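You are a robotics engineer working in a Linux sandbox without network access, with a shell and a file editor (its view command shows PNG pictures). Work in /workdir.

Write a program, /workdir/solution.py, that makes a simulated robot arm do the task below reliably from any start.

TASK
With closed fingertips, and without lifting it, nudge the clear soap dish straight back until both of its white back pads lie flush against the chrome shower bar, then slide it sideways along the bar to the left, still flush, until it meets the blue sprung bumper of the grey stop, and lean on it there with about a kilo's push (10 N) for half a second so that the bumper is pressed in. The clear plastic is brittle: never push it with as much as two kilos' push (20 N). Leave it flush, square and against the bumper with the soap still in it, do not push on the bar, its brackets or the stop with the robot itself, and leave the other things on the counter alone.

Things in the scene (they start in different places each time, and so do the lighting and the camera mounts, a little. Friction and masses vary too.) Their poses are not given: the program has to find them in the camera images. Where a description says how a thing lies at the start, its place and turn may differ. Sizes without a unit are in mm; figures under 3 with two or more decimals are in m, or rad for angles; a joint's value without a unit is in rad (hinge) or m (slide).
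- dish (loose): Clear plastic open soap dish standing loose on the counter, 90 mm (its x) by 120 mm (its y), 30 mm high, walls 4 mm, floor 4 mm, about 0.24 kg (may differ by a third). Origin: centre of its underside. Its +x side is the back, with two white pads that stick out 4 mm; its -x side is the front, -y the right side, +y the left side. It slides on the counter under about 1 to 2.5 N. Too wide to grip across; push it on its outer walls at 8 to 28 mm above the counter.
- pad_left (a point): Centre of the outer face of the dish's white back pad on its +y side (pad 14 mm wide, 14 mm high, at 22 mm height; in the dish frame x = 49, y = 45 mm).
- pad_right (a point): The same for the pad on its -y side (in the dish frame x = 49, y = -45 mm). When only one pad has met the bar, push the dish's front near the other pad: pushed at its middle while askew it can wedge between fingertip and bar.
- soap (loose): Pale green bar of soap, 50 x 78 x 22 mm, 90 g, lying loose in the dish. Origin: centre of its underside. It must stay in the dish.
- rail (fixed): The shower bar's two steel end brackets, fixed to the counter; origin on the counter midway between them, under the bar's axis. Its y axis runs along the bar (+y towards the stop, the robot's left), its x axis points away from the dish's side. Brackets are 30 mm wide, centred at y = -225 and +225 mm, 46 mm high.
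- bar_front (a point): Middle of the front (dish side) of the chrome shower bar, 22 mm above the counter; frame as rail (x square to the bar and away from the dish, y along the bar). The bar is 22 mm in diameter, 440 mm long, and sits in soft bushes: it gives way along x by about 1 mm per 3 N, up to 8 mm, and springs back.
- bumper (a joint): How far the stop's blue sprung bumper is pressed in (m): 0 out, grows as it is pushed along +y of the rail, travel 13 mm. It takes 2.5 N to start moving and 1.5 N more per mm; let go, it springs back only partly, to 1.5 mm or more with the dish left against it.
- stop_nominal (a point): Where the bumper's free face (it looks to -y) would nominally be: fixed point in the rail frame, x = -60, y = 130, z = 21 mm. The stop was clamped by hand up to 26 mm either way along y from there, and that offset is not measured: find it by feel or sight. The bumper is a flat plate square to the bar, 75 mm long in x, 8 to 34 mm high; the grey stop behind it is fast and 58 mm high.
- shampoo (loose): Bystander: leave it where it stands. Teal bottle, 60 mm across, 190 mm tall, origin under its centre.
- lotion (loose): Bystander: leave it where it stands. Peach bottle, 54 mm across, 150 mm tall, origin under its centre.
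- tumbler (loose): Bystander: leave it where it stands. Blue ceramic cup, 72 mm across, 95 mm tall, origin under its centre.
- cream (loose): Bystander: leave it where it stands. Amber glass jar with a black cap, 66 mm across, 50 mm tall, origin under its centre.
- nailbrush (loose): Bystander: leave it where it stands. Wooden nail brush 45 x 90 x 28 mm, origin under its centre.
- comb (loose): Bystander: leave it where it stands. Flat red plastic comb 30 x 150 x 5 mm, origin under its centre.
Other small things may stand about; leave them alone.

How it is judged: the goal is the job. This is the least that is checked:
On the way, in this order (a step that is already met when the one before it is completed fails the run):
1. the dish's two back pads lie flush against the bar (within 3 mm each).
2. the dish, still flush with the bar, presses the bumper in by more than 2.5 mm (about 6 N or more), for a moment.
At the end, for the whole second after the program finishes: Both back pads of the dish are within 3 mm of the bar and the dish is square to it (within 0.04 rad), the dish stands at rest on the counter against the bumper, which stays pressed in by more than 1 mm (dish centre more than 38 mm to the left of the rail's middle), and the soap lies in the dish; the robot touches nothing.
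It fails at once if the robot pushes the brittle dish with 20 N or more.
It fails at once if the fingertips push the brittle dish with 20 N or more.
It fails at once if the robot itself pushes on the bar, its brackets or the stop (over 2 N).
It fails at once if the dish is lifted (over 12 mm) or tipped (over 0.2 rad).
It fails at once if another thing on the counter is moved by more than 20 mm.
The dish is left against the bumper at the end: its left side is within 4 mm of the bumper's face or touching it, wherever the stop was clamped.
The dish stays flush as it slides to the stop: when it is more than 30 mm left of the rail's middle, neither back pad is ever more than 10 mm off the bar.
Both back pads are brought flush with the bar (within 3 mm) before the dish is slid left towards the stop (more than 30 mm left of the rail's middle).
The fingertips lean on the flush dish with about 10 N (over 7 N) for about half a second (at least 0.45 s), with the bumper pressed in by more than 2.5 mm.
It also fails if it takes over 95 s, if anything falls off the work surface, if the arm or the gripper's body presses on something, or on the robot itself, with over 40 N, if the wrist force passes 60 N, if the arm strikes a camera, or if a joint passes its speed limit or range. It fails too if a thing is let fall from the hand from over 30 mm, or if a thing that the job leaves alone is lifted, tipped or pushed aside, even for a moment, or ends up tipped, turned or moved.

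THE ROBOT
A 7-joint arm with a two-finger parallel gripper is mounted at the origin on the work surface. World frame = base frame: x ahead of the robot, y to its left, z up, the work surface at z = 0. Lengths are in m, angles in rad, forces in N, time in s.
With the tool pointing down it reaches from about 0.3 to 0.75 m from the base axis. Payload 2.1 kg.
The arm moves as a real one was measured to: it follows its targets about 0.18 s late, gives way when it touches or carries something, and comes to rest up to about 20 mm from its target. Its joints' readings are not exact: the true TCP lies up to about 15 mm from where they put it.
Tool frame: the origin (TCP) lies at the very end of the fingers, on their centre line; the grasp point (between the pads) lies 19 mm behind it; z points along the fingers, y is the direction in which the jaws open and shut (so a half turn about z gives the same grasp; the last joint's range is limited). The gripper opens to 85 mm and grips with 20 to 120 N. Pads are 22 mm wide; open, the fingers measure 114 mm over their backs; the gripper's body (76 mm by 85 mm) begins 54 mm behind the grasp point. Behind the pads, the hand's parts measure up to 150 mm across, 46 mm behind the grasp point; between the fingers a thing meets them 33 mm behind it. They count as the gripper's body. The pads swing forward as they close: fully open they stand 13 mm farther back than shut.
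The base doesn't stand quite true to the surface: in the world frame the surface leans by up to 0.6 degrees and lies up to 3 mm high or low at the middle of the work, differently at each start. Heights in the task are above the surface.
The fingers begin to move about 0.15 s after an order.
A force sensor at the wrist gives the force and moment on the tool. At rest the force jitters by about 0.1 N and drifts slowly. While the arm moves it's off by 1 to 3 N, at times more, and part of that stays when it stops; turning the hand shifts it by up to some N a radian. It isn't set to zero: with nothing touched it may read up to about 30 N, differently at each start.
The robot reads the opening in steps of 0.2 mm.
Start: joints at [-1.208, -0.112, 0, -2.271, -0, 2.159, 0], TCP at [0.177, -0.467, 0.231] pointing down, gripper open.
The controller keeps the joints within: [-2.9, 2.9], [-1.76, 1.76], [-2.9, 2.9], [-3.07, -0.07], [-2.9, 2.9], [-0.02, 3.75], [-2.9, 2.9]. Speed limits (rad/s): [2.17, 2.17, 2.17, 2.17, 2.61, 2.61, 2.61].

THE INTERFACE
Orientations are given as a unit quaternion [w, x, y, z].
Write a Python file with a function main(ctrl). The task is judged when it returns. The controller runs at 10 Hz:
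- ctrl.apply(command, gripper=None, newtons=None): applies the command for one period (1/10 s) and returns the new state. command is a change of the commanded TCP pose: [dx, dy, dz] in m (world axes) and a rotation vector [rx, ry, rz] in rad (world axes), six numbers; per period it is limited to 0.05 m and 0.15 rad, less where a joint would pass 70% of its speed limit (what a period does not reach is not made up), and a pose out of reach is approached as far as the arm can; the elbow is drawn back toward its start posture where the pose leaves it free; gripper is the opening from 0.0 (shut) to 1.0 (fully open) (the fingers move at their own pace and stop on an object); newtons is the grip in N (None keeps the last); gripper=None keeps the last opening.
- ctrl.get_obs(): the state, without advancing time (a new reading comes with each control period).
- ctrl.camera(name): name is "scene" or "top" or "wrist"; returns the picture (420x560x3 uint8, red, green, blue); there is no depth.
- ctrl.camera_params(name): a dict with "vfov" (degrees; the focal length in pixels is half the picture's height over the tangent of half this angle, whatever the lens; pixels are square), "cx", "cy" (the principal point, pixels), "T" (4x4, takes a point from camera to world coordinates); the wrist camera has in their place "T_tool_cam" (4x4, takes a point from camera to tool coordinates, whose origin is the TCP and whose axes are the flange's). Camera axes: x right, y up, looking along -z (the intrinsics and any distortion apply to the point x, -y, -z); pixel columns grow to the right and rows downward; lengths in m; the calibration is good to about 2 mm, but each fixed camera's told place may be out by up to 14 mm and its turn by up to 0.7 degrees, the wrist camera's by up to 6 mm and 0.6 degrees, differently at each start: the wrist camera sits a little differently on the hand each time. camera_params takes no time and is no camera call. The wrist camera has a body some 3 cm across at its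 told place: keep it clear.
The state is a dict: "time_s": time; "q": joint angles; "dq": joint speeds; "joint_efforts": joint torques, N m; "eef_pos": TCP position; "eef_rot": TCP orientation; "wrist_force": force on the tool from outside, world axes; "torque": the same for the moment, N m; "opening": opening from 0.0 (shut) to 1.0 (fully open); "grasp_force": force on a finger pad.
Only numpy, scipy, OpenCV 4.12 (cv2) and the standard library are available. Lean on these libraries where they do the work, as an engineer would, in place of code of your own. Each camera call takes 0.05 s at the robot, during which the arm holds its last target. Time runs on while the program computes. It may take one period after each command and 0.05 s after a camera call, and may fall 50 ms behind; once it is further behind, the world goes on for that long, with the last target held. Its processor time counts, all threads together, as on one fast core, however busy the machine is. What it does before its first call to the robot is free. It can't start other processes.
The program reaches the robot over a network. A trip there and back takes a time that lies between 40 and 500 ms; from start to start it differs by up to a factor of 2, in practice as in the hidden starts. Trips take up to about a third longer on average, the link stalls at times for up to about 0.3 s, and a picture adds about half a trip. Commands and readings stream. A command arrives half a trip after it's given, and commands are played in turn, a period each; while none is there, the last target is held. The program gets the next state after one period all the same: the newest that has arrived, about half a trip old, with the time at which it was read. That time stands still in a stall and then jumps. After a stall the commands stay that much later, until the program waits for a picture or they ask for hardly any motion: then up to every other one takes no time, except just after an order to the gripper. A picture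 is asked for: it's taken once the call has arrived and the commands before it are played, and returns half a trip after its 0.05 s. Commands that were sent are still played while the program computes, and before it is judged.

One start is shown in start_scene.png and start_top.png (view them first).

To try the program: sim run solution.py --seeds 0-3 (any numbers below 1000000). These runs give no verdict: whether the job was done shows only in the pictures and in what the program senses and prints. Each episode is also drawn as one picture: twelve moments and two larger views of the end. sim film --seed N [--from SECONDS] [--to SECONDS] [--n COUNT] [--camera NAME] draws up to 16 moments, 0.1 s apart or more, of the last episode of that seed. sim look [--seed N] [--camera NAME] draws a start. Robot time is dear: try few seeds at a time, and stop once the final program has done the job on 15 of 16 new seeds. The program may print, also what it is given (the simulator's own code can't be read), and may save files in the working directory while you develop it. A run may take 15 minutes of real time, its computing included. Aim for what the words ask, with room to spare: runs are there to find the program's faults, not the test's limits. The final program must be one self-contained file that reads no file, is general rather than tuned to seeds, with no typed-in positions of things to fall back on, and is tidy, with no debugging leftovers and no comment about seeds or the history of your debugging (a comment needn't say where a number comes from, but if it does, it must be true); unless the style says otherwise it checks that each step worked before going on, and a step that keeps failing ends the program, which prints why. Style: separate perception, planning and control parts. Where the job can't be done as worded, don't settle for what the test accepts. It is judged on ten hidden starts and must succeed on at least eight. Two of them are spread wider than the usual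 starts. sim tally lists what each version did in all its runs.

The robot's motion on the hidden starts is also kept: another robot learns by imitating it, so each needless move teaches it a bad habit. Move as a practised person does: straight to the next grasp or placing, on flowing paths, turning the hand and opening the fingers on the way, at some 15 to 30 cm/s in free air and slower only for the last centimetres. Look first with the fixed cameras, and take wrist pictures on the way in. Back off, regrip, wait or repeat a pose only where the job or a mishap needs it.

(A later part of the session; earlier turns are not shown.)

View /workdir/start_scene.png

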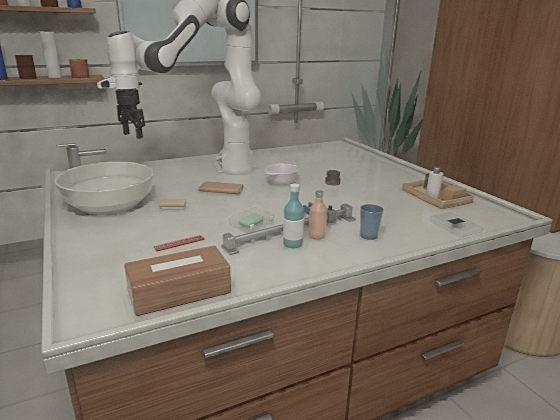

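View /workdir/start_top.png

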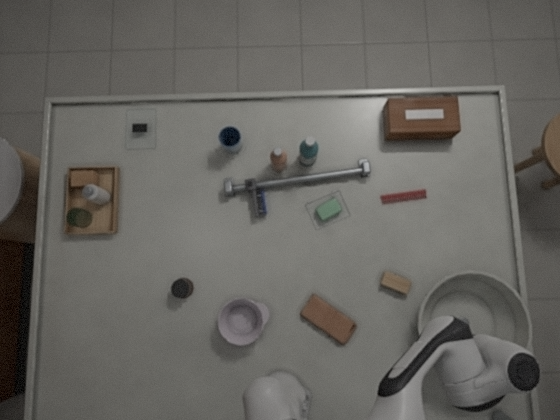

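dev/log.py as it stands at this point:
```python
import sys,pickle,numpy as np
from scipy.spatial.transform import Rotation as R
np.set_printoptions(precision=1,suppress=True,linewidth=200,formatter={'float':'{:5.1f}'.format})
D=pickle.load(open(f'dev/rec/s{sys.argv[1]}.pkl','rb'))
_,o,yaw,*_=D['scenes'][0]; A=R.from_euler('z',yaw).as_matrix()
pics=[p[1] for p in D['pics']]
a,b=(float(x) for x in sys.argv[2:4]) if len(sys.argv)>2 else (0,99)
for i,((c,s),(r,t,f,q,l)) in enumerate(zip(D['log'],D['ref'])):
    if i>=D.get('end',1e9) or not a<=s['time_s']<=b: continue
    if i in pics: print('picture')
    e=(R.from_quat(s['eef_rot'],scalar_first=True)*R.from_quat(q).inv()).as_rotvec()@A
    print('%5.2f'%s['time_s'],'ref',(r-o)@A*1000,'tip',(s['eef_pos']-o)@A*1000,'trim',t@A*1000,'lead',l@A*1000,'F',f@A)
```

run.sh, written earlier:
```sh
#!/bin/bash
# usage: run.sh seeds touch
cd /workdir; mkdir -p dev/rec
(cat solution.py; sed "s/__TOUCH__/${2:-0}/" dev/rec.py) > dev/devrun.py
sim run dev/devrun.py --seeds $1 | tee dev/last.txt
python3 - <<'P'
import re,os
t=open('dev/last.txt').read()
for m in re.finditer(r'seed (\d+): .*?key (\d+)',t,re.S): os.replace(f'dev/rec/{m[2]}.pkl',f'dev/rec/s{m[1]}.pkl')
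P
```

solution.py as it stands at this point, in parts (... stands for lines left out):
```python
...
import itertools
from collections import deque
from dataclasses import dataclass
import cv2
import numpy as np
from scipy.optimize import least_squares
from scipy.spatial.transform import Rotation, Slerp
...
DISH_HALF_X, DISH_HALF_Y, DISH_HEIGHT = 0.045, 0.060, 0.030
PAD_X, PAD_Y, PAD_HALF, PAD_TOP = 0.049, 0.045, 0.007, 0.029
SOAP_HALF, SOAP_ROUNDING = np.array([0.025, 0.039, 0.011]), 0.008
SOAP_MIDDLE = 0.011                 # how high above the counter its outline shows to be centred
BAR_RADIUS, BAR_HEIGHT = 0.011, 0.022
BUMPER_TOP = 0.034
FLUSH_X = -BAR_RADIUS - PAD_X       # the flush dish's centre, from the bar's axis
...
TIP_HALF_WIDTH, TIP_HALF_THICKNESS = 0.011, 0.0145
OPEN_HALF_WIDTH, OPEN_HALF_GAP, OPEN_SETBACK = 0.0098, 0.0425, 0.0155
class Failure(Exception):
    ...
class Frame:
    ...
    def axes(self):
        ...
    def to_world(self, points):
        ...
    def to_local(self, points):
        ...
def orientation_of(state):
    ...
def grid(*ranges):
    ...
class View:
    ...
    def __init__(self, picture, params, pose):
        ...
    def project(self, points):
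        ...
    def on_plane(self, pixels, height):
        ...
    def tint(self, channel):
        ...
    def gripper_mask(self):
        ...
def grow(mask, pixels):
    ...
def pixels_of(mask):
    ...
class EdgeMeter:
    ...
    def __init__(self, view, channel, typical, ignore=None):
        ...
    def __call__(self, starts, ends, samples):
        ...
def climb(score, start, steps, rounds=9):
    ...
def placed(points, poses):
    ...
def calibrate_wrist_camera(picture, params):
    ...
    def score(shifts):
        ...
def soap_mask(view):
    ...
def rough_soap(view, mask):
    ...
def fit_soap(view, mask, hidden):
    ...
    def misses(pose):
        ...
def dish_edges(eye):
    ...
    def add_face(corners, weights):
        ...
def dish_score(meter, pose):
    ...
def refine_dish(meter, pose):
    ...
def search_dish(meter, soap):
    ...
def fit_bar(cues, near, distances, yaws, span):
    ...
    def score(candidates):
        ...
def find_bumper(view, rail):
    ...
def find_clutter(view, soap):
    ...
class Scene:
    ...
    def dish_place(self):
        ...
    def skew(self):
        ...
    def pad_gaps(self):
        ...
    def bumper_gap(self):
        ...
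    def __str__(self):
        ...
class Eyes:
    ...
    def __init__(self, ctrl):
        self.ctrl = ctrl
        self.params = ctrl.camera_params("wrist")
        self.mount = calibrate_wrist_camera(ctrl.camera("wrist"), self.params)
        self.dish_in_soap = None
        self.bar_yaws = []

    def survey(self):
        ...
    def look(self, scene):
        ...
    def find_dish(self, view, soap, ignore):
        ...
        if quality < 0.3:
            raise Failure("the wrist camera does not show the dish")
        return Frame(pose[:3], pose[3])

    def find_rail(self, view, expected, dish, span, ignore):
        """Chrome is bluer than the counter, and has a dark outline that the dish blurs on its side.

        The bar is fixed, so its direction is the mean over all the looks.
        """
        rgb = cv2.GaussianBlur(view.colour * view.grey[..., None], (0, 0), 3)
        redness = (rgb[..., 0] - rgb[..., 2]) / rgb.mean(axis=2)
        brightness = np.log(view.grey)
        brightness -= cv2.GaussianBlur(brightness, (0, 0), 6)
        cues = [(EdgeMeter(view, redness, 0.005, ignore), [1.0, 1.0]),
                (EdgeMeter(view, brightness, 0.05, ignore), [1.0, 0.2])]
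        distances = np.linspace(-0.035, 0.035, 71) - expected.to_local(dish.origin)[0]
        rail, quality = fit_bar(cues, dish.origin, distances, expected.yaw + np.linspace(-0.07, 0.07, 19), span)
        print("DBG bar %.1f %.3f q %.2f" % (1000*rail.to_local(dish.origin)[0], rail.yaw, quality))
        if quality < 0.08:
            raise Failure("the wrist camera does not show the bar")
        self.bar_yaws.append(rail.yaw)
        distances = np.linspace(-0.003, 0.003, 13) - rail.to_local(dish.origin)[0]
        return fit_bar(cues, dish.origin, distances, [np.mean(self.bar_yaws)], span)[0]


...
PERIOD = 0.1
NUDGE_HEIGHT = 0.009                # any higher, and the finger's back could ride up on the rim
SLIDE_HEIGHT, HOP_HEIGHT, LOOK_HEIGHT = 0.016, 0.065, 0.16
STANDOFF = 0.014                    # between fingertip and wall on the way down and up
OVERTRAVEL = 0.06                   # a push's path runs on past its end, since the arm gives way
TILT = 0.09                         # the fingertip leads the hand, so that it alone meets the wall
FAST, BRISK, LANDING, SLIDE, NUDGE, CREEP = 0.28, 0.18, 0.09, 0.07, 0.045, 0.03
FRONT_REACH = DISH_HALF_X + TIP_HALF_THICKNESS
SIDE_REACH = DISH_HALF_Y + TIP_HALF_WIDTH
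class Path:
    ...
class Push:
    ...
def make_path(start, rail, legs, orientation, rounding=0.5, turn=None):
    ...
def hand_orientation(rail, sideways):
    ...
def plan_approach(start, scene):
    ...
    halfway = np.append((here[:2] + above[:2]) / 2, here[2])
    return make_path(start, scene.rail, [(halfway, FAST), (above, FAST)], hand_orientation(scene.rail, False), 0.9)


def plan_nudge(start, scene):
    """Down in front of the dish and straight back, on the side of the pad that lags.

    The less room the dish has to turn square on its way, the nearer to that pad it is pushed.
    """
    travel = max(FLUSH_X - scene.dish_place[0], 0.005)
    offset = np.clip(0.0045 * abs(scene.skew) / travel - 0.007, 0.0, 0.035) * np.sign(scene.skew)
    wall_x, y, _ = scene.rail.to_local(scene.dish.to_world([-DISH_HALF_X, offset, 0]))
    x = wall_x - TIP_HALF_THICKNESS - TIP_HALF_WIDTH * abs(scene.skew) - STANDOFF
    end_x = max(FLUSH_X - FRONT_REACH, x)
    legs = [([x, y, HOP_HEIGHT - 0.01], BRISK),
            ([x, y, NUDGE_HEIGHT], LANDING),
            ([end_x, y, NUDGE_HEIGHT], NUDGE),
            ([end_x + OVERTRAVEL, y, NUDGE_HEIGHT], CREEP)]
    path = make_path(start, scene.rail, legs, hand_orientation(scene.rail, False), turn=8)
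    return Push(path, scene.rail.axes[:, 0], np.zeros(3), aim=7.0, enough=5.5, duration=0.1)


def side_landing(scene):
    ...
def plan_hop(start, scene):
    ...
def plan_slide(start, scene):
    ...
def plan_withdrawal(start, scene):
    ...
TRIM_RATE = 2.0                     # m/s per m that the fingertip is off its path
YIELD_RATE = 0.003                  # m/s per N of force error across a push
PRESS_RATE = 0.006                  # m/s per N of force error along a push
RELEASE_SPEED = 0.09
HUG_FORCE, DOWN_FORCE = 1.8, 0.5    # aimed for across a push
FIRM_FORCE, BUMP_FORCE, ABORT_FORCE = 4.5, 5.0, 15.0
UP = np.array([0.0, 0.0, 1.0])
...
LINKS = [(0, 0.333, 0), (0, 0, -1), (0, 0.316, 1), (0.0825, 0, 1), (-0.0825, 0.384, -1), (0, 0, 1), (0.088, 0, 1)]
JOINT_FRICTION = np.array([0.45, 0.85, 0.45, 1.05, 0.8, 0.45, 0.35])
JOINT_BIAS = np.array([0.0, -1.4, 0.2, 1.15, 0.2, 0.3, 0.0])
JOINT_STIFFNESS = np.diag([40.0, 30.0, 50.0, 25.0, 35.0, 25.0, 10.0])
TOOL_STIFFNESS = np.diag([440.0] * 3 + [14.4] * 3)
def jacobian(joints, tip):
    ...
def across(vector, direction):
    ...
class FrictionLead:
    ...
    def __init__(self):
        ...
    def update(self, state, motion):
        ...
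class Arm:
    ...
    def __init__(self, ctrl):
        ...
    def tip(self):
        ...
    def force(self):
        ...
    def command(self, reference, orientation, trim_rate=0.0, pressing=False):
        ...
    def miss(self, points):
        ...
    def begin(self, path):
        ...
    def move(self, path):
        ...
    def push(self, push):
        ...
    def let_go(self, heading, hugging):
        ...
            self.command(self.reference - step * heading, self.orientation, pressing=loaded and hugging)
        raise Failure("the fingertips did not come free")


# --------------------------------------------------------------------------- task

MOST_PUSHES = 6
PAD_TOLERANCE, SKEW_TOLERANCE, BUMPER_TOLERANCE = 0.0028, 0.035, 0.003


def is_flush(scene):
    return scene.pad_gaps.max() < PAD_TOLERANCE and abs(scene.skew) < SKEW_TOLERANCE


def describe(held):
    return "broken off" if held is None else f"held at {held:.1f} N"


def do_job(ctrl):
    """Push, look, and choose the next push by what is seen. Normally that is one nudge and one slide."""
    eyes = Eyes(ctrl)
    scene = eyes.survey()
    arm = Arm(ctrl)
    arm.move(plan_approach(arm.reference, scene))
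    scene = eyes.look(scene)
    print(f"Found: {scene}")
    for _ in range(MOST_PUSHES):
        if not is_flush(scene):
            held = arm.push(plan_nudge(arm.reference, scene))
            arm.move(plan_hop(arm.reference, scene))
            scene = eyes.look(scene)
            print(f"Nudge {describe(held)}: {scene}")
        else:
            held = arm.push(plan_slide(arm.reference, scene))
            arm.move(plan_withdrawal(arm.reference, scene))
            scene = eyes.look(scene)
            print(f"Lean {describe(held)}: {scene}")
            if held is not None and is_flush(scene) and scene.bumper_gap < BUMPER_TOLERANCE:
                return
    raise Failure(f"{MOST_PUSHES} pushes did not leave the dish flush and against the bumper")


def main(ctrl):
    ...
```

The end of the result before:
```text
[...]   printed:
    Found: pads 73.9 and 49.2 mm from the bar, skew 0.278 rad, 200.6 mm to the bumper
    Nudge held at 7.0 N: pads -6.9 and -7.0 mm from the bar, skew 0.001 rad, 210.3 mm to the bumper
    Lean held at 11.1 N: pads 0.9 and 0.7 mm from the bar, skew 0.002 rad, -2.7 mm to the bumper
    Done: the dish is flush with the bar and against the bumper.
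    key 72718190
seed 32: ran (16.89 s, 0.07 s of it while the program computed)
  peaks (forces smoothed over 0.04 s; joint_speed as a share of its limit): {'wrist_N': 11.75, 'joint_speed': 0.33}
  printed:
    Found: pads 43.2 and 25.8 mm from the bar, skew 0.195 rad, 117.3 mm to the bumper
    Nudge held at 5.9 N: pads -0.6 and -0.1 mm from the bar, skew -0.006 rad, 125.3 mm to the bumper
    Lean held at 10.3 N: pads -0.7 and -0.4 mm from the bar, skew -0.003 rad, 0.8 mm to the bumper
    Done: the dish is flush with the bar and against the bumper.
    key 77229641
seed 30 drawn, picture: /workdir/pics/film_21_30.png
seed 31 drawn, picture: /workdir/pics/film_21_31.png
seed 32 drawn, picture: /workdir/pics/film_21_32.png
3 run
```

```bash
cd /workdir && cat > dev/shift.py <<'P'
import sys,pickle,glob,io,contextlib; sys.path.insert(0,'.')
from solution import *
np.set_printoptions(precision=1,suppress=True)
for f in sorted(glob.glob('dev/rec/s*.pkl')):
    D=pickle.load(open(f,'rb'))
    class C:
        i=-1
        def camera_params(s,n): return D['par'][n]
        def camera(s,n): s.i+=1; return D['pics'][s.i][2]
        def get_obs(s): return D['pics'][s.i][4]
    out=[]
    with contextlib.redirect_stdout(io.StringIO()):
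        c=C(); e=Eyes(c); sc=e.survey(); first=None
        while c.i+1<len(D['pics']):
            old=sc; sc=e.look(sc)
            out.append(1000*old.rail.to_local(sc.rail.origin)[0])
    print(f,np.array(out))
P
python3 dev/shift.py; python3 dev/replay.py 31; python3 dev/log.py 31 6 9.5
```

View /workdir/m.png

```text
dev/rec/s0.pkl [-14.7  -2.4   5.1]
dev/rec/s1.pkl [ 1.7 -3.1  4.6]
dev/rec/s11.pkl [ 9.4 -2.8  8. ]
dev/rec/s16.pkl [11.7 -2.3  6.1]
dev/rec/s17.pkl [22.2 -3.8  4.5]
dev/rec/s21.pkl [10.3 -3.7  7.8]
dev/rec/s22.pkl [26.5 -3.1  5.1]
dev/rec/s27.pkl [10.3 -6.1  9.2]
dev/rec/s30.pkl [29.9 -2.5  6.9]
dev/rec/s31.pkl [ 10.9 -12.6  12. ]
dev/rec/s32.pkl [10.3 -2.2  2.8]
dev/rec/s5.pkl [ 9.5 -2.3  1.9]
dev/rec/s8.pkl [-7.8 -2.7  0.1  5.7]
dev/rec/s9.pkl [-9.5 -2.8  4.8]
DBG survey [ 0.4854 -0.1625  0.    ] -0.022363281249999353 0.48614392518997196 0.2632552216913549
seed 31 touch None
DBG dish [2.4 0.7] -0.063 q 3.85 z 7.3 [-72. 128. 292.]
DBG bar -119.7 0.005 q 0.78
    pads 73.9 and 49.2 mm from the bar, skew 0.278 rad, 200.6 mm to the bumper z 7.3 t 0.35
DBG dish [ 2.9 -1.9] -0.063 q 3.41 z 7.5 [-33. -15. 206.]
DBG bar -52.7 -0.021 q 0.15
    pads -6.9 and -7.0 mm from the bar, skew 0.001 rad, 210.3 mm to the bumper z 7.5 t 0.20
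DBG dish [ 2.8 -1.7] -0.061 q 3.40 z 7.7 [-46.   0. 268.]
DBG bar -60.8 -0.008 q 0.57
    pads 0.9 and 0.7 mm from the bar, skew 0.002 rad, -2.7 mm to the bumper z 7.7 t 0.15
 6.03 ref [-117.9   1.1   9.0] tip [-125.5   4.2   9.6] trim [  7.1   0.3  -1.3] lead [  5.6  -1.3   1.0] F [  2.4  -1.2  -1.1]
 6.13 ref [-114.6   1.1   9.0] tip [-120.6   4.6   9.7] trim [  7.1   0.1  -1.2] lead [  5.6  -1.3   1.0] F [  5.0   0.0  -3.6]
 6.24 ref [-113.4   1.1   9.0] tip [-119.9   4.4   9.8] trim [  7.1   0.1  -0.3] lead [  5.6  -1.3   1.0] F [  5.5  -1.6  -2.5]
 6.33 ref [-112.5   1.1   9.0] tip [-119.8   4.4   9.9] trim [  7.1   0.5   0.3] lead [  5.6  -1.3   1.0] F [  6.4  -1.7  -3.4]
 6.43 ref [-112.1   1.1   9.0] tip [-119.7   4.4  10.0] trim [  7.1   1.0   1.2] lead [  5.6  -1.3   1.0] F [  7.0  -1.7  -3.3]
 6.53 ref [-114.0   1.1   9.0] tip [-119.6   4.4  10.0] trim [  0.0   1.0   1.2] lead [ -2.2  -0.1   6.6] F [  6.8  -1.6  -3.0]
 6.63 ref [-123.0   1.1   9.0] tip [-119.7   4.3  10.0] trim [  0.0   1.0   1.2] lead [ -2.1   0.0   6.7] F [  5.7  -2.3  -2.8]
 6.73 ref [-132.0   1.1   9.0] tip [-120.3   4.3   9.9] trim [  0.0   1.0   1.2] lead [ -2.1   0.2   6.7] F [  2.1  -1.8  -1.7]
 6.83 ref [-134.0   1.1   9.0] tip [-122.3   3.8   9.6] trim [  0.0   1.0   1.2] lead [ -2.0   0.3   6.7] F [ -0.4   0.0   0.2]
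 6.93 ref [-136.0   1.1   9.0] tip [-126.3   2.9   9.1] trim [  0.0   1.0   1.2] lead [ -2.0   0.3   6.7] F [ -0.0  -0.3   0.0]
 7.03 ref [-136.0   1.1  10.5] tip [-130.6   2.7   8.7] trim [ -1.9  -0.4  -0.0] lead [ -2.3   0.6   7.2] F [  0.1  -0.8   0.1]
 7.14 ref [-136.0   1.1  16.5] tip [-134.0   2.8   8.9] trim [ -3.0  -0.7   0.0] lead [ -2.7   0.9   8.0] F [ -0.0  -0.5   0.2]
 7.23 ref [-135.7   0.5  27.9] tip [-135.8   2.6   9.8] trim [ -3.4  -1.0   0.0] lead [ -2.6   0.9   8.0] F [ -0.7  -0.4   0.3]
 7.33 ref [-133.9  -2.5  41.2] tip [-136.0   1.5  13.4] trim [ -3.4  -1.4   0.0] lead [  2.3  -0.9   7.2] F [  0.2  -0.7   0.4]
 7.44 ref [-129.6 -10.0  51.4] tip [-135.1  -0.7  21.4] trim [ -3.4  -1.4   0.0] lead [  3.1  -1.3   7.1] F [ -0.3  -1.1   0.6]
 7.53 ref [-122.6 -22.0  56.8] tip [-134.8  -3.5  31.4] trim [ -3.6  -1.1   0.0] lead [  4.9  -1.9   2.2] F [ -0.2  -1.0   0.4]
 7.64 ref [-114.0 -36.8  59.4] tip [-132.0  -9.9  44.9] trim [ -3.6  -0.5   0.2] lead [  5.2  -1.9   1.5] F [ -0.5  -1.1  -1.8]
 7.73 ref [-105.0 -52.3  61.2] tip [-126.9 -18.5  53.8] trim [ -3.5   0.1   0.6] lead [  5.0  -2.2   1.7] F [  0.1  -1.9  -0.4]
 7.83 ref [-96.7 -66.6  62.9] tip [-121.1 -30.4  61.0] trim [ -3.2   0.4   0.8] lead [  4.7  -2.7   1.8] F [  0.0  -1.0   0.7]
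 7.94 ref [-90.4 -77.4  64.1] tip [-113.9 -45.8  66.5] trim [ -2.7   0.6   0.2] lead [  4.5  -2.9   1.9] F [ -0.3  -0.6  -0.7]
 8.04 ref [-87.1 -83.1  64.8] tip [-106.6 -60.5  69.1] trim [ -1.8   0.9  -1.1] lead [  4.4  -3.0   2.0] F [  0.2  -0.4  -1.6]
 8.13 ref [-86.1 -84.9  65.0] tip [-100.2 -72.4  69.3] trim [ -0.8   1.3  -2.5] lead [  4.5  -2.8   2.0] F [  0.3   1.0  -1.1]
 8.24 ref [-86.0 -85.0  65.0] tip [-94.0 -81.9  67.4] trim [  0.3   1.8  -3.7] lead [  4.7  -2.7   1.8] F [ -0.6   0.6  -0.4]
 8.33 ref [-86.0 -85.0  65.0] tip [-90.2 -85.4  64.6] trim [  0.3   1.8  -3.7] lead [  4.7  -2.7   1.7] F [  0.5   0.4  -0.1]
 8.43 ref [-86.0 -85.0  65.0] tip [-87.7 -86.4  61.8] trim [  0.3   1.8  -3.7] lead [  4.7  -2.8   1.7] F [  0.2   0.1  -0.2]
 8.53 ref [-86.0 -85.0  65.0] tip [-86.9 -86.8  60.1] trim [  0.3   1.8  -3.7] lead [  4.7  -2.8   1.7] F [  0.1  -0.2  -0.1]
picture
 8.77 ref [-87.1 -85.7  64.2] tip [-86.5 -87.0  60.0] trim [ -0.4  -0.0   0.6] lead [  1.0  -1.0   3.2] F [  0.1   0.1  -0.1]
 8.87 ref [-90.3 -87.9  61.2] tip [-86.4 -86.9  60.1] trim [ -0.9  -0.0   1.1] lead [ -0.7  -0.5   2.5] F [  0.1  -0.1   0.2]
 8.89 ref [-94.8 -91.0  55.1] tip [-86.4 -86.9  60.1] trim [ -1.3  -0.0   1.6] lead [ -0.3  -0.9   1.1] F [ -0.1  -0.3  -0.2]
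 8.89 ref [-98.3 -93.3  46.8] tip [-86.4 -86.9  60.1] trim [ -1.8  -0.0   2.1] lead [ -0.1  -1.1   0.5] F [ -0.1  -0.3  -0.2]
 9.17 ref [-99.6 -94.2  37.7] tip [-91.2 -90.8  58.4] trim [ -1.8  -0.0   2.1] lead [ -0.1  -1.0   0.5] F [ -0.6  -0.1   0.1]
 9.27 ref [-99.7 -94.0  29.2] tip [-94.5 -92.8  56.9] trim [ -2.0   0.3   2.1] lead [  0.1  -0.8   0.5] F [ -0.4  -0.0  -0.1]
 9.38 ref [-99.6 -93.0  22.3] tip [-97.8 -93.3  54.1] trim [ -2.0   0.7   1.8] lead [  0.4  -0.2   0.5] F [ -0.3   0.1  -0.3]
 9.47 ref [-99.6 -90.6  18.1] tip [-100.6 -93.5  49.0] trim [ -1.6   1.0   1.6] lead [  1.2   0.9   0.5] F [ -0.3   0.0  -0.3]
```

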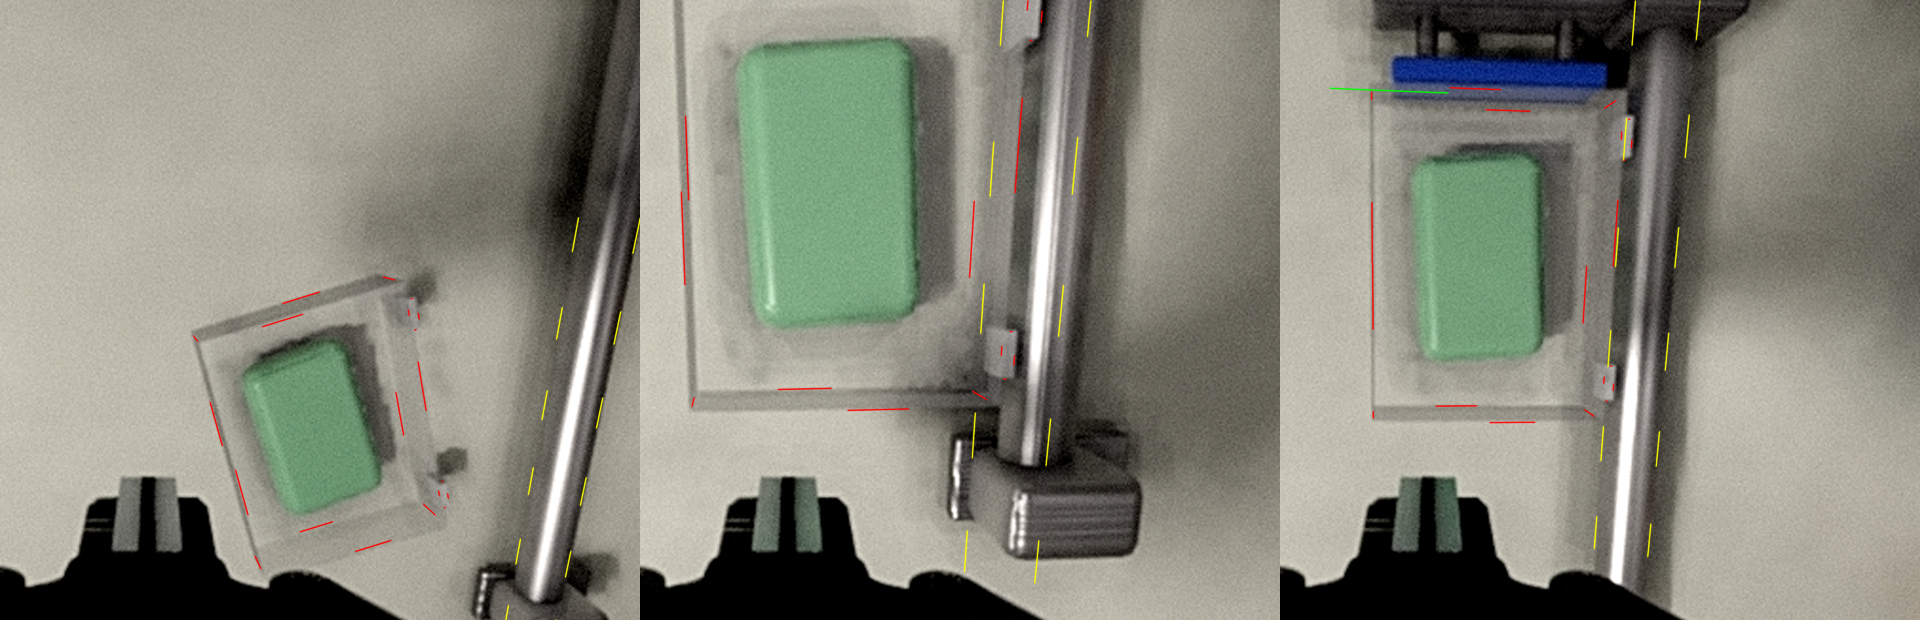

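```bash
cd /workdir && python3 - <<'P'
s=open('solution.py').read()
def rep(a,b):
    global s
    assert s.count(a)==1,(a,s.count(a))
    s=s.replace(a,b)
rep('''        The bar is fixed, so its direction is the mean over all the looks.
''','''        The bar is fixed, so its direction is the mean over all the looks. It cannot lie in the dish.
''')
rep('''        distances = np.linspace(-0.035, 0.035, 71) - expected.to_local(dish.origin)[0]
''','''        distance, doubt = -expected.to_local(dish.origin)[0], 0.014 if self.bar_yaws else 0.035
        nearest = max(distance - doubt, -FLUSH_X - 0.002)
        distances = np.arange(nearest, max(distance, nearest) + doubt, 0.001)
''')
open('solution.py','w').write(s)
P
python3 dev/replay.py 31 16 8 11 22 0 1 5 9 17 21 27 30 32 2>&1 | grep -v "DBG survey\|DBG dish"
```

```text
seed 31 touch None
DBG bar -119.7 0.005 q 0.78
    pads 73.9 and 49.2 mm from the bar, skew 0.278 rad, 200.6 mm to the bumper z 7.3 t 0.31
DBG bar -58.1 0.025 q 0.11
    pads -2.8 and -0.8 mm from the bar, skew -0.022 rad, 210.2 mm to the bumper z 7.5 t 0.15
DBG bar -60.8 -0.008 q 0.57
    pads -0.3 and 0.9 mm from the bar, skew -0.013 rad, -2.7 mm to the bumper z 7.7 t 0.14
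seed 16 touch None
DBG bar -117.2 -0.033 q 1.40
    pads 46.4 and 72.2 mm from the bar, skew -0.291 rad, 123.4 mm to the bumper z 12.0 t 0.28
DBG bar -58.3 -0.035 q 0.47
    pads -2.6 and -0.9 mm from the bar, skew -0.018 rad, 113.9 mm to the bumper z 11.2 t 0.16
DBG bar -59.0 -0.043 q 0.96
    pads -1.1 and -1.1 mm from the bar, skew -0.001 rad, -0.2 mm to the bumper z 11.1 t 0.14
seed 8 touch None
DBG bar -108.8 0.134 q 1.35
    pads 39.4 and 61.1 mm from the bar, skew -0.243 rad, 177.2 mm to the bumper z 6.7 t 0.22
DBG bar -59.8 0.135 q 0.30
    pads -0.9 and 0.6 mm from the bar, skew -0.016 rad, 168.3 mm to the bumper z 7.0 t 0.11
DBG bar -60.0 0.128 q 0.29
    pads -0.6 and 0.4 mm from the bar, skew -0.012 rad, 167.9 mm to the bumper z 7.2 t 0.12
DBG bar -60.2 0.122 q 1.02
    pads -0.5 and 0.1 mm from the bar, skew -0.007 rad, -1.8 mm to the bumper z 7.2 t 0.14
seed 11 touch None
DBG bar -95.0 -0.161 q 1.04
    pads 48.1 and 25.1 mm from the bar, skew 0.259 rad, 171.5 mm to the bumper z 5.2 t 0.25
DBG bar -60.3 -0.157 q 0.32
    pads -0.5 and 1.0 mm from the bar, skew -0.017 rad, 181.4 mm to the bumper z 4.0 t 0.11
DBG bar -61.0 -0.172 q 0.63
    pads 0.2 and 1.6 mm from the bar, skew -0.016 rad, -1.7 mm to the bumper z 3.3 t 0.13
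seed 22 touch None
DBG bar -92.8 0.089 q 1.86
    pads 22.5 and 46.8 mm from the bar, skew -0.273 rad, 115.4 mm to the bumper z 6.5 t 0.24
DBG bar -59.7 0.085 q 0.84
    pads -0.7 and -0.1 mm from the bar, skew -0.006 rad, 106.8 mm to the bumper z 6.2 t 0.15
DBG bar -59.1 0.083 q 1.15
    pads -0.8 and -1.1 mm from the bar, skew 0.004 rad, 0.6 mm to the bumper z 6.8 t 0.13
seed 0 touch 0.01037794265841805
DBG bar -94.7 -0.172 q 1.39
    pads 35.6 and 33.8 mm from the bar, skew 0.020 rad, 156.2 mm to the bumper z 8.4 t 0.26
DBG bar -59.5 -0.173 q 0.46
    pads -0.7 and -0.2 mm from the bar, skew -0.005 rad, 158.0 mm to the bumper z 9.3 t 0.15
DBG bar -60.5 -0.181 q 1.08
    pads -0.1 and 0.7 mm from the bar, skew -0.009 rad, 1.2 mm to the bumper z 10.4 t 0.12
seed 1 touch 0.008085012444807946
DBG bar -107.1 0.208 q 1.73
    pads 48.1 and 46.1 mm from the bar, skew 0.022 rad, 107.7 mm to the bumper z 8.4 t 0.23
DBG bar -59.3 0.205 q 0.64
    pads -1.2 and -0.4 mm from the bar, skew -0.009 rad, 114.9 mm to the bumper z 7.8 t 0.12
DBG bar -60.0 0.198 q 0.95
    pads -0.4 and -0.0 mm from the bar, skew -0.004 rad, 1.0 mm to the bumper z 7.7 t 0.12
seed 5 touch 0.0077652446837485
DBG bar -108.9 -0.081 q 1.26
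    pads 38.5 and 62.7 mm from the bar, skew -0.272 rad, 132.3 mm to the bumper z 6.8 t 0.22
DBG bar -59.8 -0.084 q 0.50
    pads -0.1 and -0.3 mm from the bar, skew 0.003 rad, 126.6 mm to the bumper z 6.9 t 0.12
DBG bar -59.6 -0.078 q 1.09
    pads -0.0 and -0.5 mm from the bar, skew 0.006 rad, 0.2 mm to the bumper z 9.4 t 0.12
seed 9 touch None
DBG bar -94.0 0.133 q 1.45
    pads 23.1 and 48.9 mm from the bar, skew -0.291 rad, 129.3 mm to the bumper z 7.6 t 0.25
DBG bar -59.2 0.123 q 0.54
    pads -1.3 and -0.9 mm from the bar, skew -0.005 rad, 120.6 mm to the bumper z 8.0 t 0.12
DBG bar -58.9 0.123 q 0.93
    pads -1.4 and -1.0 mm from the bar, skew -0.004 rad, -1.7 mm to the bumper z 8.3 t 0.14
seed 17 touch None
DBG bar -109.4 -0.038 q 1.04
    pads 56.1 and 43.6 mm from the bar, skew 0.139 rad, 141.1 mm to the bumper z 6.2 t 0.18
DBG bar -59.2 -0.044 q 0.49
    pads -1.2 and -0.3 mm from the bar, skew -0.009 rad, 143.4 mm to the bumper z 6.8 t 0.11
DBG bar -59.5 -0.043 q 0.88
    pads -0.8 and -0.1 mm from the bar, skew -0.008 rad, -2.2 mm to the bumper z 8.0 t 0.11
seed 21 touch 0.01055374419622809
DBG bar -92.4 -0.143 q 1.19
    pads 45.9 and 22.3 mm from the bar, skew 0.265 rad, 167.4 mm to the bumper z 12.0 t 0.21
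DBG bar -59.1 -0.140 q 0.41
    pads -1.2 and -0.7 mm from the bar, skew -0.006 rad, 181.2 mm to the bumper z 11.2 t 0.13
DBG bar -59.8 -0.147 q 1.10
    pads -0.1 and -0.7 mm from the bar, skew 0.007 rad, 1.3 mm to the bumper z 10.3 t 0.11
seed 27 touch None
DBG bar -100.0 -0.050 q 0.91
    pads 34.7 and 46.2 mm from the bar, skew -0.127 rad, 219.6 mm to the bumper z 6.9 t 0.23
DBG bar -59.3 -0.051 q 0.24
    pads -1.2 and -0.2 mm from the bar, skew -0.011 rad, 215.8 mm to the bumper z 9.3 t 0.14
DBG bar -60.1 -0.054 q 0.83
    pads -0.4 and 0.3 mm from the bar, skew -0.008 rad, -2.8 mm to the bumper z 10.9 t 0.13
seed 30 touch None
DBG bar -95.3 0.060 q 0.88
    pads 32.2 and 38.5 mm from the bar, skew -0.070 rad, 182.4 mm to the bumper z 6.5 t 0.22
DBG bar -59.2 0.055 q 0.27
    pads -1.3 and -0.5 mm from the bar, skew -0.008 rad, 180.3 mm to the bumper z 7.5 t 0.11
DBG bar -59.3 0.056 q 0.77
    pads -0.9 and -0.7 mm from the bar, skew -0.002 rad, -0.5 mm to the bumper z 5.7 t 0.10
seed 32 touch None
DBG bar -93.5 -0.059 q 0.73
    pads 43.2 and 25.8 mm from the bar, skew 0.195 rad, 117.3 mm to the bumper z 8.2 t 0.25
DBG bar -59.7 -0.061 q 0.35
    pads -0.6 and -0.1 mm from the bar, skew -0.006 rad, 125.3 mm to the bumper z 8.4 t 0.11
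DBG bar -59.3 -0.057 q 0.45
    pads -0.8 and -0.5 mm from the bar, skew -0.004 rad, 0.8 mm to the bumper z 8.7 t 0.12
```

```bash
cd /workdir && cat dev/t1.py; ls dev | head -50
```

```text
import sys,pickle,time; sys.path.insert(0,'.')
from solution import *
np.set_printoptions(precision=3,suppress=True)
D=pickle.load(open('dev/s1_1.pkl','rb')); P=D['par']
class C:
    def camera_params(s,n): return P[n]
    def camera(s,n): return cv2.imread(f'dev/looks/{n[0]}{i if n=="top" else i%20}.png')[...,::-1].copy()
for i in range(int(sys.argv[1])):
    e=Eyes(C()); sc=e.survey(); print('   ',i,((e.mount-P['wrist']['T_tool_cam'])[:3,3]*1000).round(1),sc.dish_place[0].round(3),side_landing(sc))
cases.pkl
devrun.py
ev.py
ev2.py
ev3.py
ev4.py
fr.py
fr2.py
fr3.py
fr4.py
last.txt
log.py
looks
p0.py
p1.py
part1.py
prof.py
rec
rec.py
replay.py
run.sh
s0_0.pkl
s1_0.pkl
s1_1.pkl
shift.py
sol_v_before.py
t1.py
t2.py
t3.py
t4.py
t5.py
t6.py
```

```bash
cd /workdir && cat > dev/br.py <<'P'
import sys,pickle,io,contextlib; sys.path.insert(0,'.')
from solution import *
D=pickle.load(open('dev/s1_1.pkl','rb')); P=D['par']
class C:
    def camera_params(s,n): return P[n]
    def camera(s,n): return cv2.imread(f'dev/looks/{n[0]}{i if n=="top" else i%20}.png')[...,::-1].copy()
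T=[];B=[]
for i in range(30):
    with contextlib.redirect_stdout(io.StringIO()):
        e=Eyes(C()); sc=e.survey()
    im=C().camera('top'); v=View(im,P['top'],P['top']['T'])
    xs=np.arange(-.17,.04,.001); ys=np.arange(.09,-.2,-.001)
    X,Y=np.meshgrid(xs,ys); pts=sc.rail.to_world(np.dstack([X,Y,0*X+.02]))
    uv=v.project(pts).astype(np.float32); t=cv2.remap(im,uv[...,0],uv[...,1],cv2.INTER_CUBIC)
    cv2.line(t,(0,150),(209,150),(255,0,0),1)
    cv2.putText(t,str(i),(2,15),0,.5,(255,0,0))
    T.append(t[...,::-1]); B.append(sc.bumper_y)
print(np.sort(np.round(np.array(B)*1000)))
cv2.imwrite('m.png',np.vstack([np.hstack(T[k:k+10]) for k in (0,10,20)]))
P
python3 dev/br.py
```

View /workdir/m.png

```text
[140. 154. 165. 170. 176. 177. 180. 183. 188. 189. 190. 191. 194. 195.
 195. 195. 198. 209. 213. 216. 222. 231. 232. 232. 241. 241. 243. 245.
 247. 279.]
```

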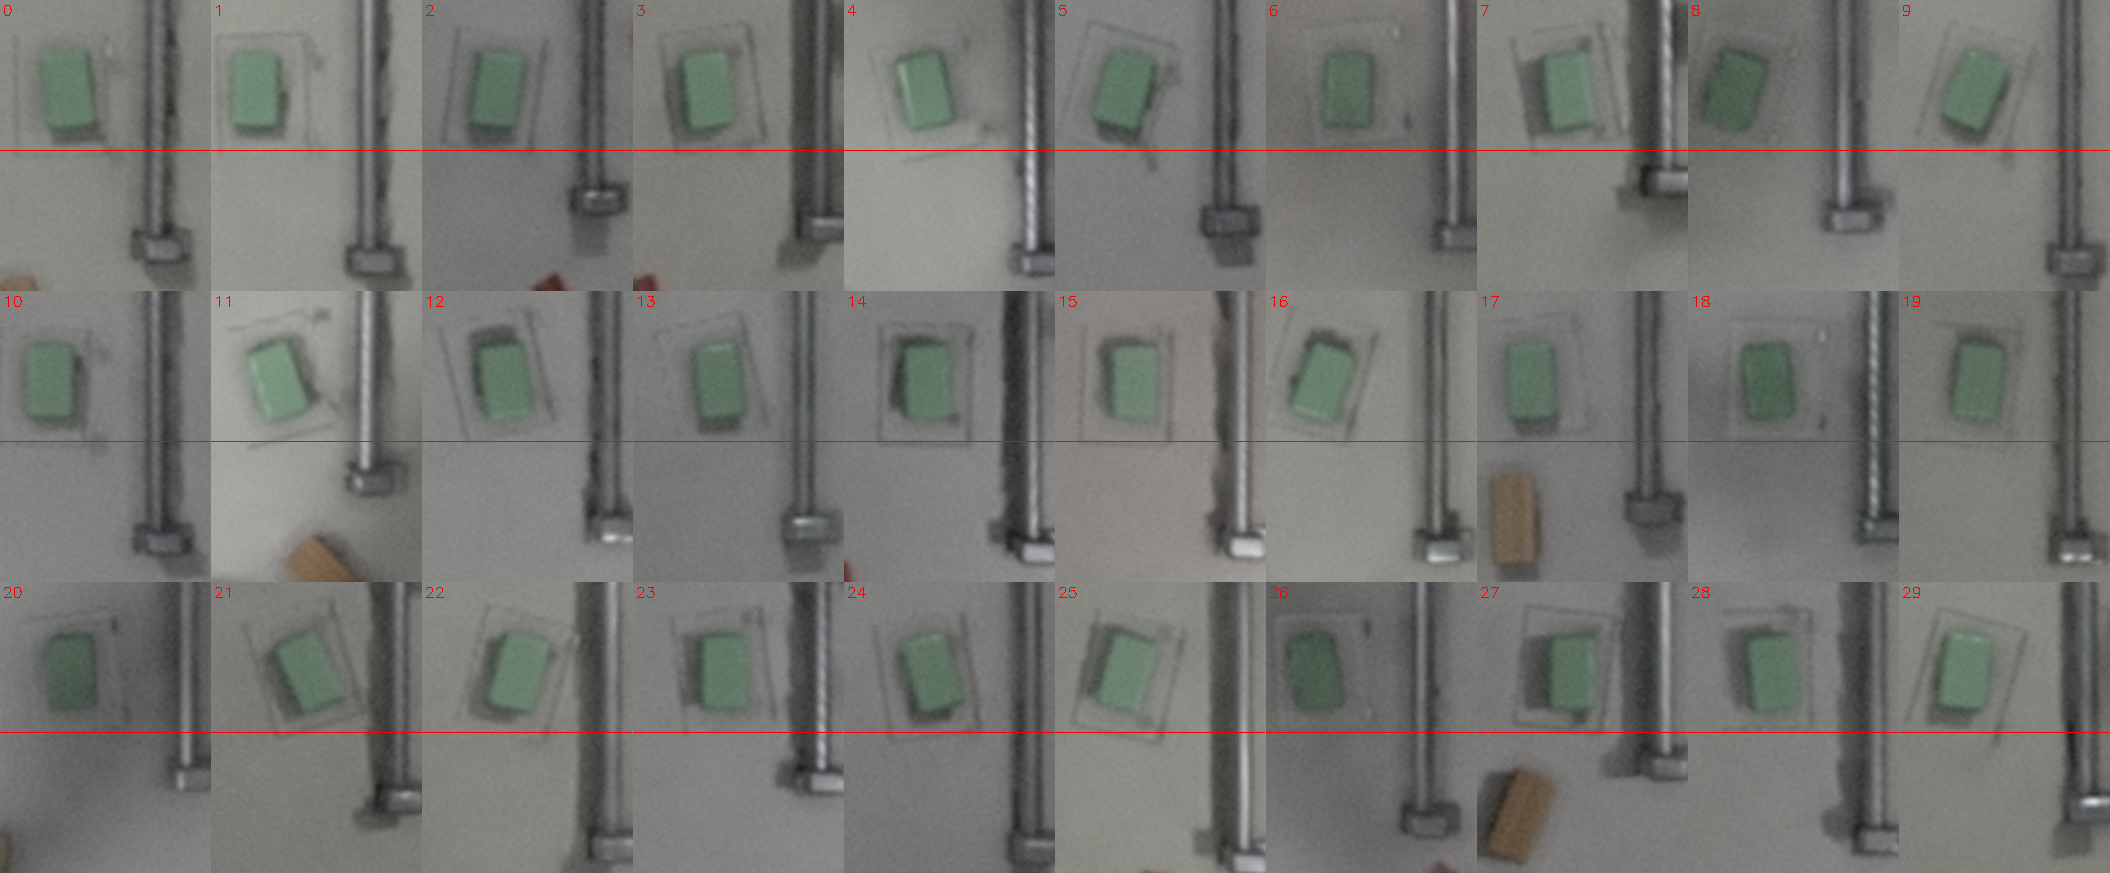

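```bash
cd /workdir && python3 - <<'P'
s=open('solution.py').read()
def rep(a,b):
    global s
    assert s.count(a)==1,(a,s.count(a))
    s=s.replace(a,b)
rep("        self.bar_yaws = []\n","        self.bar_yaws, self.bar_weights = [], []\n")
rep('''        The bar is fixed, so its direction is the mean over all the looks. It cannot lie in the dish.
''','''        The bar cannot lie within the dish. It is fixed, so its direction is a mean over all the looks,
        in which the clear ones count most.
''')
rep('''        if quality < 0.08:
            raise Failure("the wrist camera does not show the bar")
        self.bar_yaws.append(rail.yaw)
        distances = np.linspace(-0.003, 0.003, 13) - rail.to_local(dish.origin)[0]
        return fit_bar(cues, dish.origin, distances, [np.mean(self.bar_yaws)], span)[0]
''','''        if quality < (0.02 if self.bar_yaws else 0.2):
            raise Failure("the wrist camera does not show the bar")
        self.bar_yaws.append(rail.yaw)
        self.bar_weights.append(quality ** 2)
        yaw = np.average(self.bar_yaws, weights=self.bar_weights)
        distances = np.linspace(-0.003, 0.003, 13) - rail.to_local(dish.origin)[0]
        return fit_bar(cues, dish.origin, distances[distances >= nearest - 0.002], [yaw], span)[0]
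''')
rep('''    The less room the dish has to turn square on its way, the nearer to that pad it is pushed.
    """
    travel = max(FLUSH_X - scene.dish_place[0], 0.005)
    offset = np.clip(0.0045 * abs(scene.skew) / travel - 0.007, 0.0, 0.035) * np.sign(scene.skew)
''','''    The less room the dish has to turn square on its way, the nearer to that pad it is pushed.
    Where turning would swing it towards the right bracket, the fingertip veers left by as much.
    """
    travel = max(FLUSH_X - scene.dish_place[0], 0.005)
    veer = np.clip(DISH_HALF_X * scene.skew, 0.0, 0.3 * travel)
    lever = (0.0045 * abs(scene.skew) - DISH_HALF_X * veer) / travel
    offset = np.clip(lever - 0.007, 0.0, 0.035) * np.sign(scene.skew)
''')
rep('''            ([end_x, y, NUDGE_HEIGHT], NUDGE),
            ([end_x + OVERTRAVEL, y, NUDGE_HEIGHT], CREEP)]''','''            ([end_x, y + veer, NUDGE_HEIGHT], NUDGE),
            ([end_x + OVERTRAVEL, y + veer, NUDGE_HEIGHT], CREEP)]''')
rep('''PAD_TOLERANCE, SKEW_TOLERANCE, BUMPER_TOLERANCE = 0.0028, 0.035, 0.003


def is_flush(scene):
    return scene.pad_gaps.max() < PAD_TOLERANCE and abs(scene.skew) < SKEW_TOLERANCE
''','''PAD_TOLERANCE, SKEW_TOLERANCE, BUMPER_TOLERANCE = 0.0028, 0.032, 0.003


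def is_flush(scene, felt_bar=False):
    """If the bar was just felt, the picture need only show that the dish is square and about there."""
    tolerance = 2 * PAD_TOLERANCE if felt_bar else PAD_TOLERANCE
    return scene.pad_gaps.max() < tolerance and abs(scene.skew) < SKEW_TOLERANCE
''')
rep('''    for _ in range(MOST_PUSHES):
        if not is_flush(scene):
            held = arm.push(plan_nudge(arm.reference, scene))
            arm.move(plan_hop(arm.reference, scene))
            scene = eyes.look(scene)
''','''    flush = False
    for _ in range(MOST_PUSHES):
        if not flush:
            held = arm.push(plan_nudge(arm.reference, scene))
            arm.move(plan_hop(arm.reference, scene))
            scene = eyes.look(scene)
            flush = is_flush(scene, felt_bar=held is not None)
''')
rep('''            scene = eyes.look(scene)
            print(f"Lean {describe(held)}: {scene}")
            if held is not None and is_flush(scene) and''','''            scene = eyes.look(scene)
            flush = is_flush(scene)
            print(f"Lean {describe(held)}: {scene}")
            if held is not None and flush and''')
open('solution.py','w').write(s)
P
python3 dev/replay.py 31 16 8 11 22 0 1 5 9 17 21 27 30 32 2>&1 | grep -v "DBG"; dev/run.sh 7,31,11 0
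```

```text
seed 31 touch None
    pads 73.9 and 49.2 mm from the bar, skew 0.278 rad, 200.6 mm to the bumper z 7.3 t 0.39
    pads -2.6 and -1.5 mm from the bar, skew -0.012 rad, 210.3 mm to the bumper z 7.5 t 0.21
    pads 0.2 and 0.8 mm from the bar, skew -0.006 rad, -2.7 mm to the bumper z 7.7 t 0.20
seed 16 touch None
    pads 46.4 and 72.2 mm from the bar, skew -0.291 rad, 123.4 mm to the bumper z 12.0 t 0.35
    pads -2.6 and -0.9 mm from the bar, skew -0.019 rad, 113.9 mm to the bumper z 11.2 t 0.20
    pads -1.2 and -1.0 mm from the bar, skew -0.002 rad, -0.2 mm to the bumper z 11.1 t 0.18
seed 8 touch None
    pads 39.4 and 61.1 mm from the bar, skew -0.243 rad, 177.2 mm to the bumper z 6.7 t 0.31
    pads -0.9 and 0.6 mm from the bar, skew -0.016 rad, 168.3 mm to the bumper z 7.0 t 0.20
    pads -0.7 and 0.5 mm from the bar, skew -0.013 rad, 167.9 mm to the bumper z 7.2 t 0.16
    pads -0.5 and 0.1 mm from the bar, skew -0.007 rad, -1.8 mm to the bumper z 7.2 t 0.17
seed 11 touch None
    pads 48.1 and 25.1 mm from the bar, skew 0.259 rad, 171.5 mm to the bumper z 5.2 t 0.39
    pads -0.4 and 0.9 mm from the bar, skew -0.015 rad, 181.4 mm to the bumper z 4.0 t 0.19
    pads 0.2 and 1.6 mm from the bar, skew -0.016 rad, -1.7 mm to the bumper z 3.3 t 0.16
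seed 22 touch None
    pads 22.5 and 46.8 mm from the bar, skew -0.273 rad, 115.4 mm to the bumper z 6.5 t 0.27
    pads -0.8 and -0.1 mm from the bar, skew -0.007 rad, 106.8 mm to the bumper z 6.2 t 0.14
    pads -0.9 and -1.1 mm from the bar, skew 0.003 rad, 0.6 mm to the bumper z 6.8 t 0.14
seed 0 touch 0.01037794265841805
    pads 35.6 and 33.8 mm from the bar, skew 0.020 rad, 156.2 mm to the bumper z 8.4 t 0.29
    pads -0.7 and -0.2 mm from the bar, skew -0.006 rad, 158.0 mm to the bumper z 9.3 t 0.14
    pads -0.1 and 0.7 mm from the bar, skew -0.009 rad, 1.2 mm to the bumper z 10.4 t 0.11
seed 1 touch 0.008085012444807946
    pads 48.1 and 46.1 mm from the bar, skew 0.022 rad, 107.7 mm to the bumper z 8.4 t 0.22
    pads -1.3 and -0.3 mm from the bar, skew -0.010 rad, 114.9 mm to the bumper z 7.8 t 0.14
    pads -0.4 and 0.1 mm from the bar, skew -0.006 rad, 1.0 mm to the bumper z 7.7 t 0.14
seed 5 touch 0.0077652446837485
    pads 38.5 and 62.7 mm from the bar, skew -0.272 rad, 132.3 mm to the bumper z 6.8 t 0.25
    pads -0.1 and -0.3 mm from the bar, skew 0.002 rad, 126.6 mm to the bumper z 6.9 t 0.16
    pads -0.1 and -0.6 mm from the bar, skew 0.005 rad, 0.2 mm to the bumper z 9.4 t 0.16
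seed 9 touch None
    pads 23.1 and 48.9 mm from the bar, skew -0.291 rad, 129.3 mm to the bumper z 7.6 t 0.32
    pads -1.4 and -0.7 mm from the bar, skew -0.008 rad, 120.5 mm to the bumper z 8.0 t 0.16
    pads -1.5 and -0.9 mm from the bar, skew -0.007 rad, -1.6 mm to the bumper z 8.3 t 0.15
seed 17 touch None
    pads 56.1 and 43.6 mm from the bar, skew 0.139 rad, 141.1 mm to the bumper z 6.2 t 0.30
    pads -1.2 and -0.3 mm from the bar, skew -0.011 rad, 143.4 mm to the bumper z 6.8 t 0.15
    pads -1.0 and -0.1 mm from the bar, skew -0.009 rad, -2.2 mm to the bumper z 8.0 t 0.18
seed 21 touch 0.01055374419622809
    pads 45.9 and 22.3 mm from the bar, skew 0.265 rad, 167.4 mm to the bumper z 12.0 t 0.28
    pads -1.1 and -0.7 mm from the bar, skew -0.004 rad, 181.2 mm to the bumper z 11.2 t 0.19
    pads 0.2 and -0.7 mm from the bar, skew 0.010 rad, 1.3 mm to the bumper z 10.3 t 0.19
seed 27 touch None
    pads 34.7 and 46.2 mm from the bar, skew -0.127 rad, 219.6 mm to the bumper z 6.9 t 0.49
    pads -1.2 and -0.2 mm from the bar, skew -0.011 rad, 215.8 mm to the bumper z 9.3 t 0.22
    pads -0.2 and 0.4 mm from the bar, skew -0.007 rad, -2.8 mm to the bumper z 10.9 t 0.17
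seed 30 touch None
    pads 32.2 and 38.5 mm from the bar, skew -0.070 rad, 182.4 mm to the bumper z 6.5 t 0.40
    pads -1.3 and -0.3 mm from the bar, skew -0.010 rad, 180.3 mm to the bumper z 7.5 t 0.19
    pads -1.0 and -0.7 mm from the bar, skew -0.003 rad, -0.5 mm to the bumper z 5.7 t 0.17
seed 32 touch None
    pads 43.2 and 25.8 mm from the bar, skew 0.195 rad, 117.3 mm to the bumper z 8.2 t 0.40
    pads -0.6 and -0.0 mm from the bar, skew -0.006 rad, 125.3 mm to the bumper z 8.4 t 0.18
    pads -0.8 and -0.5 mm from the bar, skew -0.004 rad, 0.8 mm to the bumper z 8.7 t 0.16
seed 7: ran (18.88 s, 0.08 s of it while the program computed)
  peaks (forces smoothed over 0.04 s; joint_speed as a share of its limit): {'wrist_N': 11.42, 'joint_speed': 0.35}
  printed:
    DBG survey [ 0.5671 -0.0287  0.    ] -0.11556549072265569 0.6138176774978638 0.2482772459488707
    DBG dish [-1.2  4.8] 0.068 q 5.17 z 9.1 [-76. 105. 291.]
    DBG bar -97.5 -0.083 q 0.90
    Found: pads 45.8 and 30.6 mm from the bar, skew 0.170 rad, 182.8 mm to the bumper
    DBG dish [0.3 2.8] 0.075 q 3.55 z 9.2 [-28. -17. 208.]
    DBG bar -59.8 -0.094 q 0.31
    Nudge held at 7.1 N: pads -0.6 and 0.3 mm from the bar, skew -0.010 rad, 187.3 mm to the bumper
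    DBG dish [0.  2.6] 0.087 q 3.66 z 11.8 [-43.   5. 266.]
    DBG bar -59.9 -0.089 q 0.84
    Lean held at 11.6 N: pads -0.1 and -0.2 mm from the bar, skew 0.001 rad, 0.1 mm to the bumper
    Done: the dish is flush with the bar and against the bumper.
    key 74595799
seed 31: ran (18.36 s, 0.07 s of it while the program computed)
  peaks (forces smoothed over 0.04 s; joint_speed as a share of its limit): {'wrist_N': 11.82, 'joint_speed': 0.29}
  printed:
    DBG survey [ 0.4854 -0.1625  0.    ] -0.022363281249999353 0.48614392518997196 0.2632552216913549
    DBG dish [2.4 0.7] -0.063 q 3.85 z 7.3 [-72. 128. 292.]
    DBG bar -119.7 0.005 q 0.78
    Found: pads 73.9 and 49.2 mm from the bar, skew 0.278 rad, 200.6 mm to the bumper
    DBG dish [ 3.  -1.8] -0.064 q 2.88 z 6.9 [-32. -25. 207.]
    DBG bar -58.2 0.031 q 0.10
    Nudge held at 7.1 N: pads -2.6 and -1.4 mm from the bar, skew -0.013 rad, 200.6 mm to the bumper
    DBG dish [ 2.8 -2. ] -0.065 q 3.57 z 7.7 [-44.   1. 267.]
    DBG bar -60.7 -0.010 q 0.52
    Lean held at 11.1 N: pads 0.0 and 0.4 mm from the bar, skew -0.004 rad, -2.3 mm to the bumper
    Done: the dish is flush with the bar and against the bumper.
    key 72718190
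seed 11: ran (17.55 s, 0.07 s of it while the program computed)
  peaks (forces smoothed over 0.04 s; joint_speed as a share of its limit): {'wrist_N': 10.79, 'joint_speed': 0.39}
  printed:
    DBG survey [ 0.3789 -0.2029  0.    ] -0.1800037384033198 0.5074970757961274 0.2357029658131519
    DBG dish [-3.6  4.7] -0.056 q 4.04 z 5.0 [-100.  129.  297.]
    DBG bar -95.0 -0.162 q 1.03
    Found: pads 48.2 and 25.1 mm from the bar, skew 0.260 rad, 171.5 mm to the bumper
    DBG dish [-1.8  2. ] -0.058 q 3.65 z 4.1 [-33. -13. 213.]
    DBG bar -60.0 -0.167 q 0.30
    Nudge held at 8.0 N: pads -0.7 and 1.0 mm from the bar, skew -0.019 rad, 174.9 mm to the bumper
    DBG dish [-1.6  2.5] -0.054 q 3.56 z 3.2 [-42.  10. 274.]
    DBG bar -60.6 -0.178 q 0.65
    Lean held at 10.5 N: pads -0.0 and 1.2 mm from the bar, skew -0.013 rad, -1.8 mm to the bumper
    Done: the dish is flush with the bar and against the bumper.
    key 73805022
seed 7 drawn, picture: /workdir/pics/film_24_7.png
seed 11 drawn, picture: /workdir/pics/film_24_11.png
seed 31 drawn, picture: /workdir/pics/film_24_31.png
3 run
```

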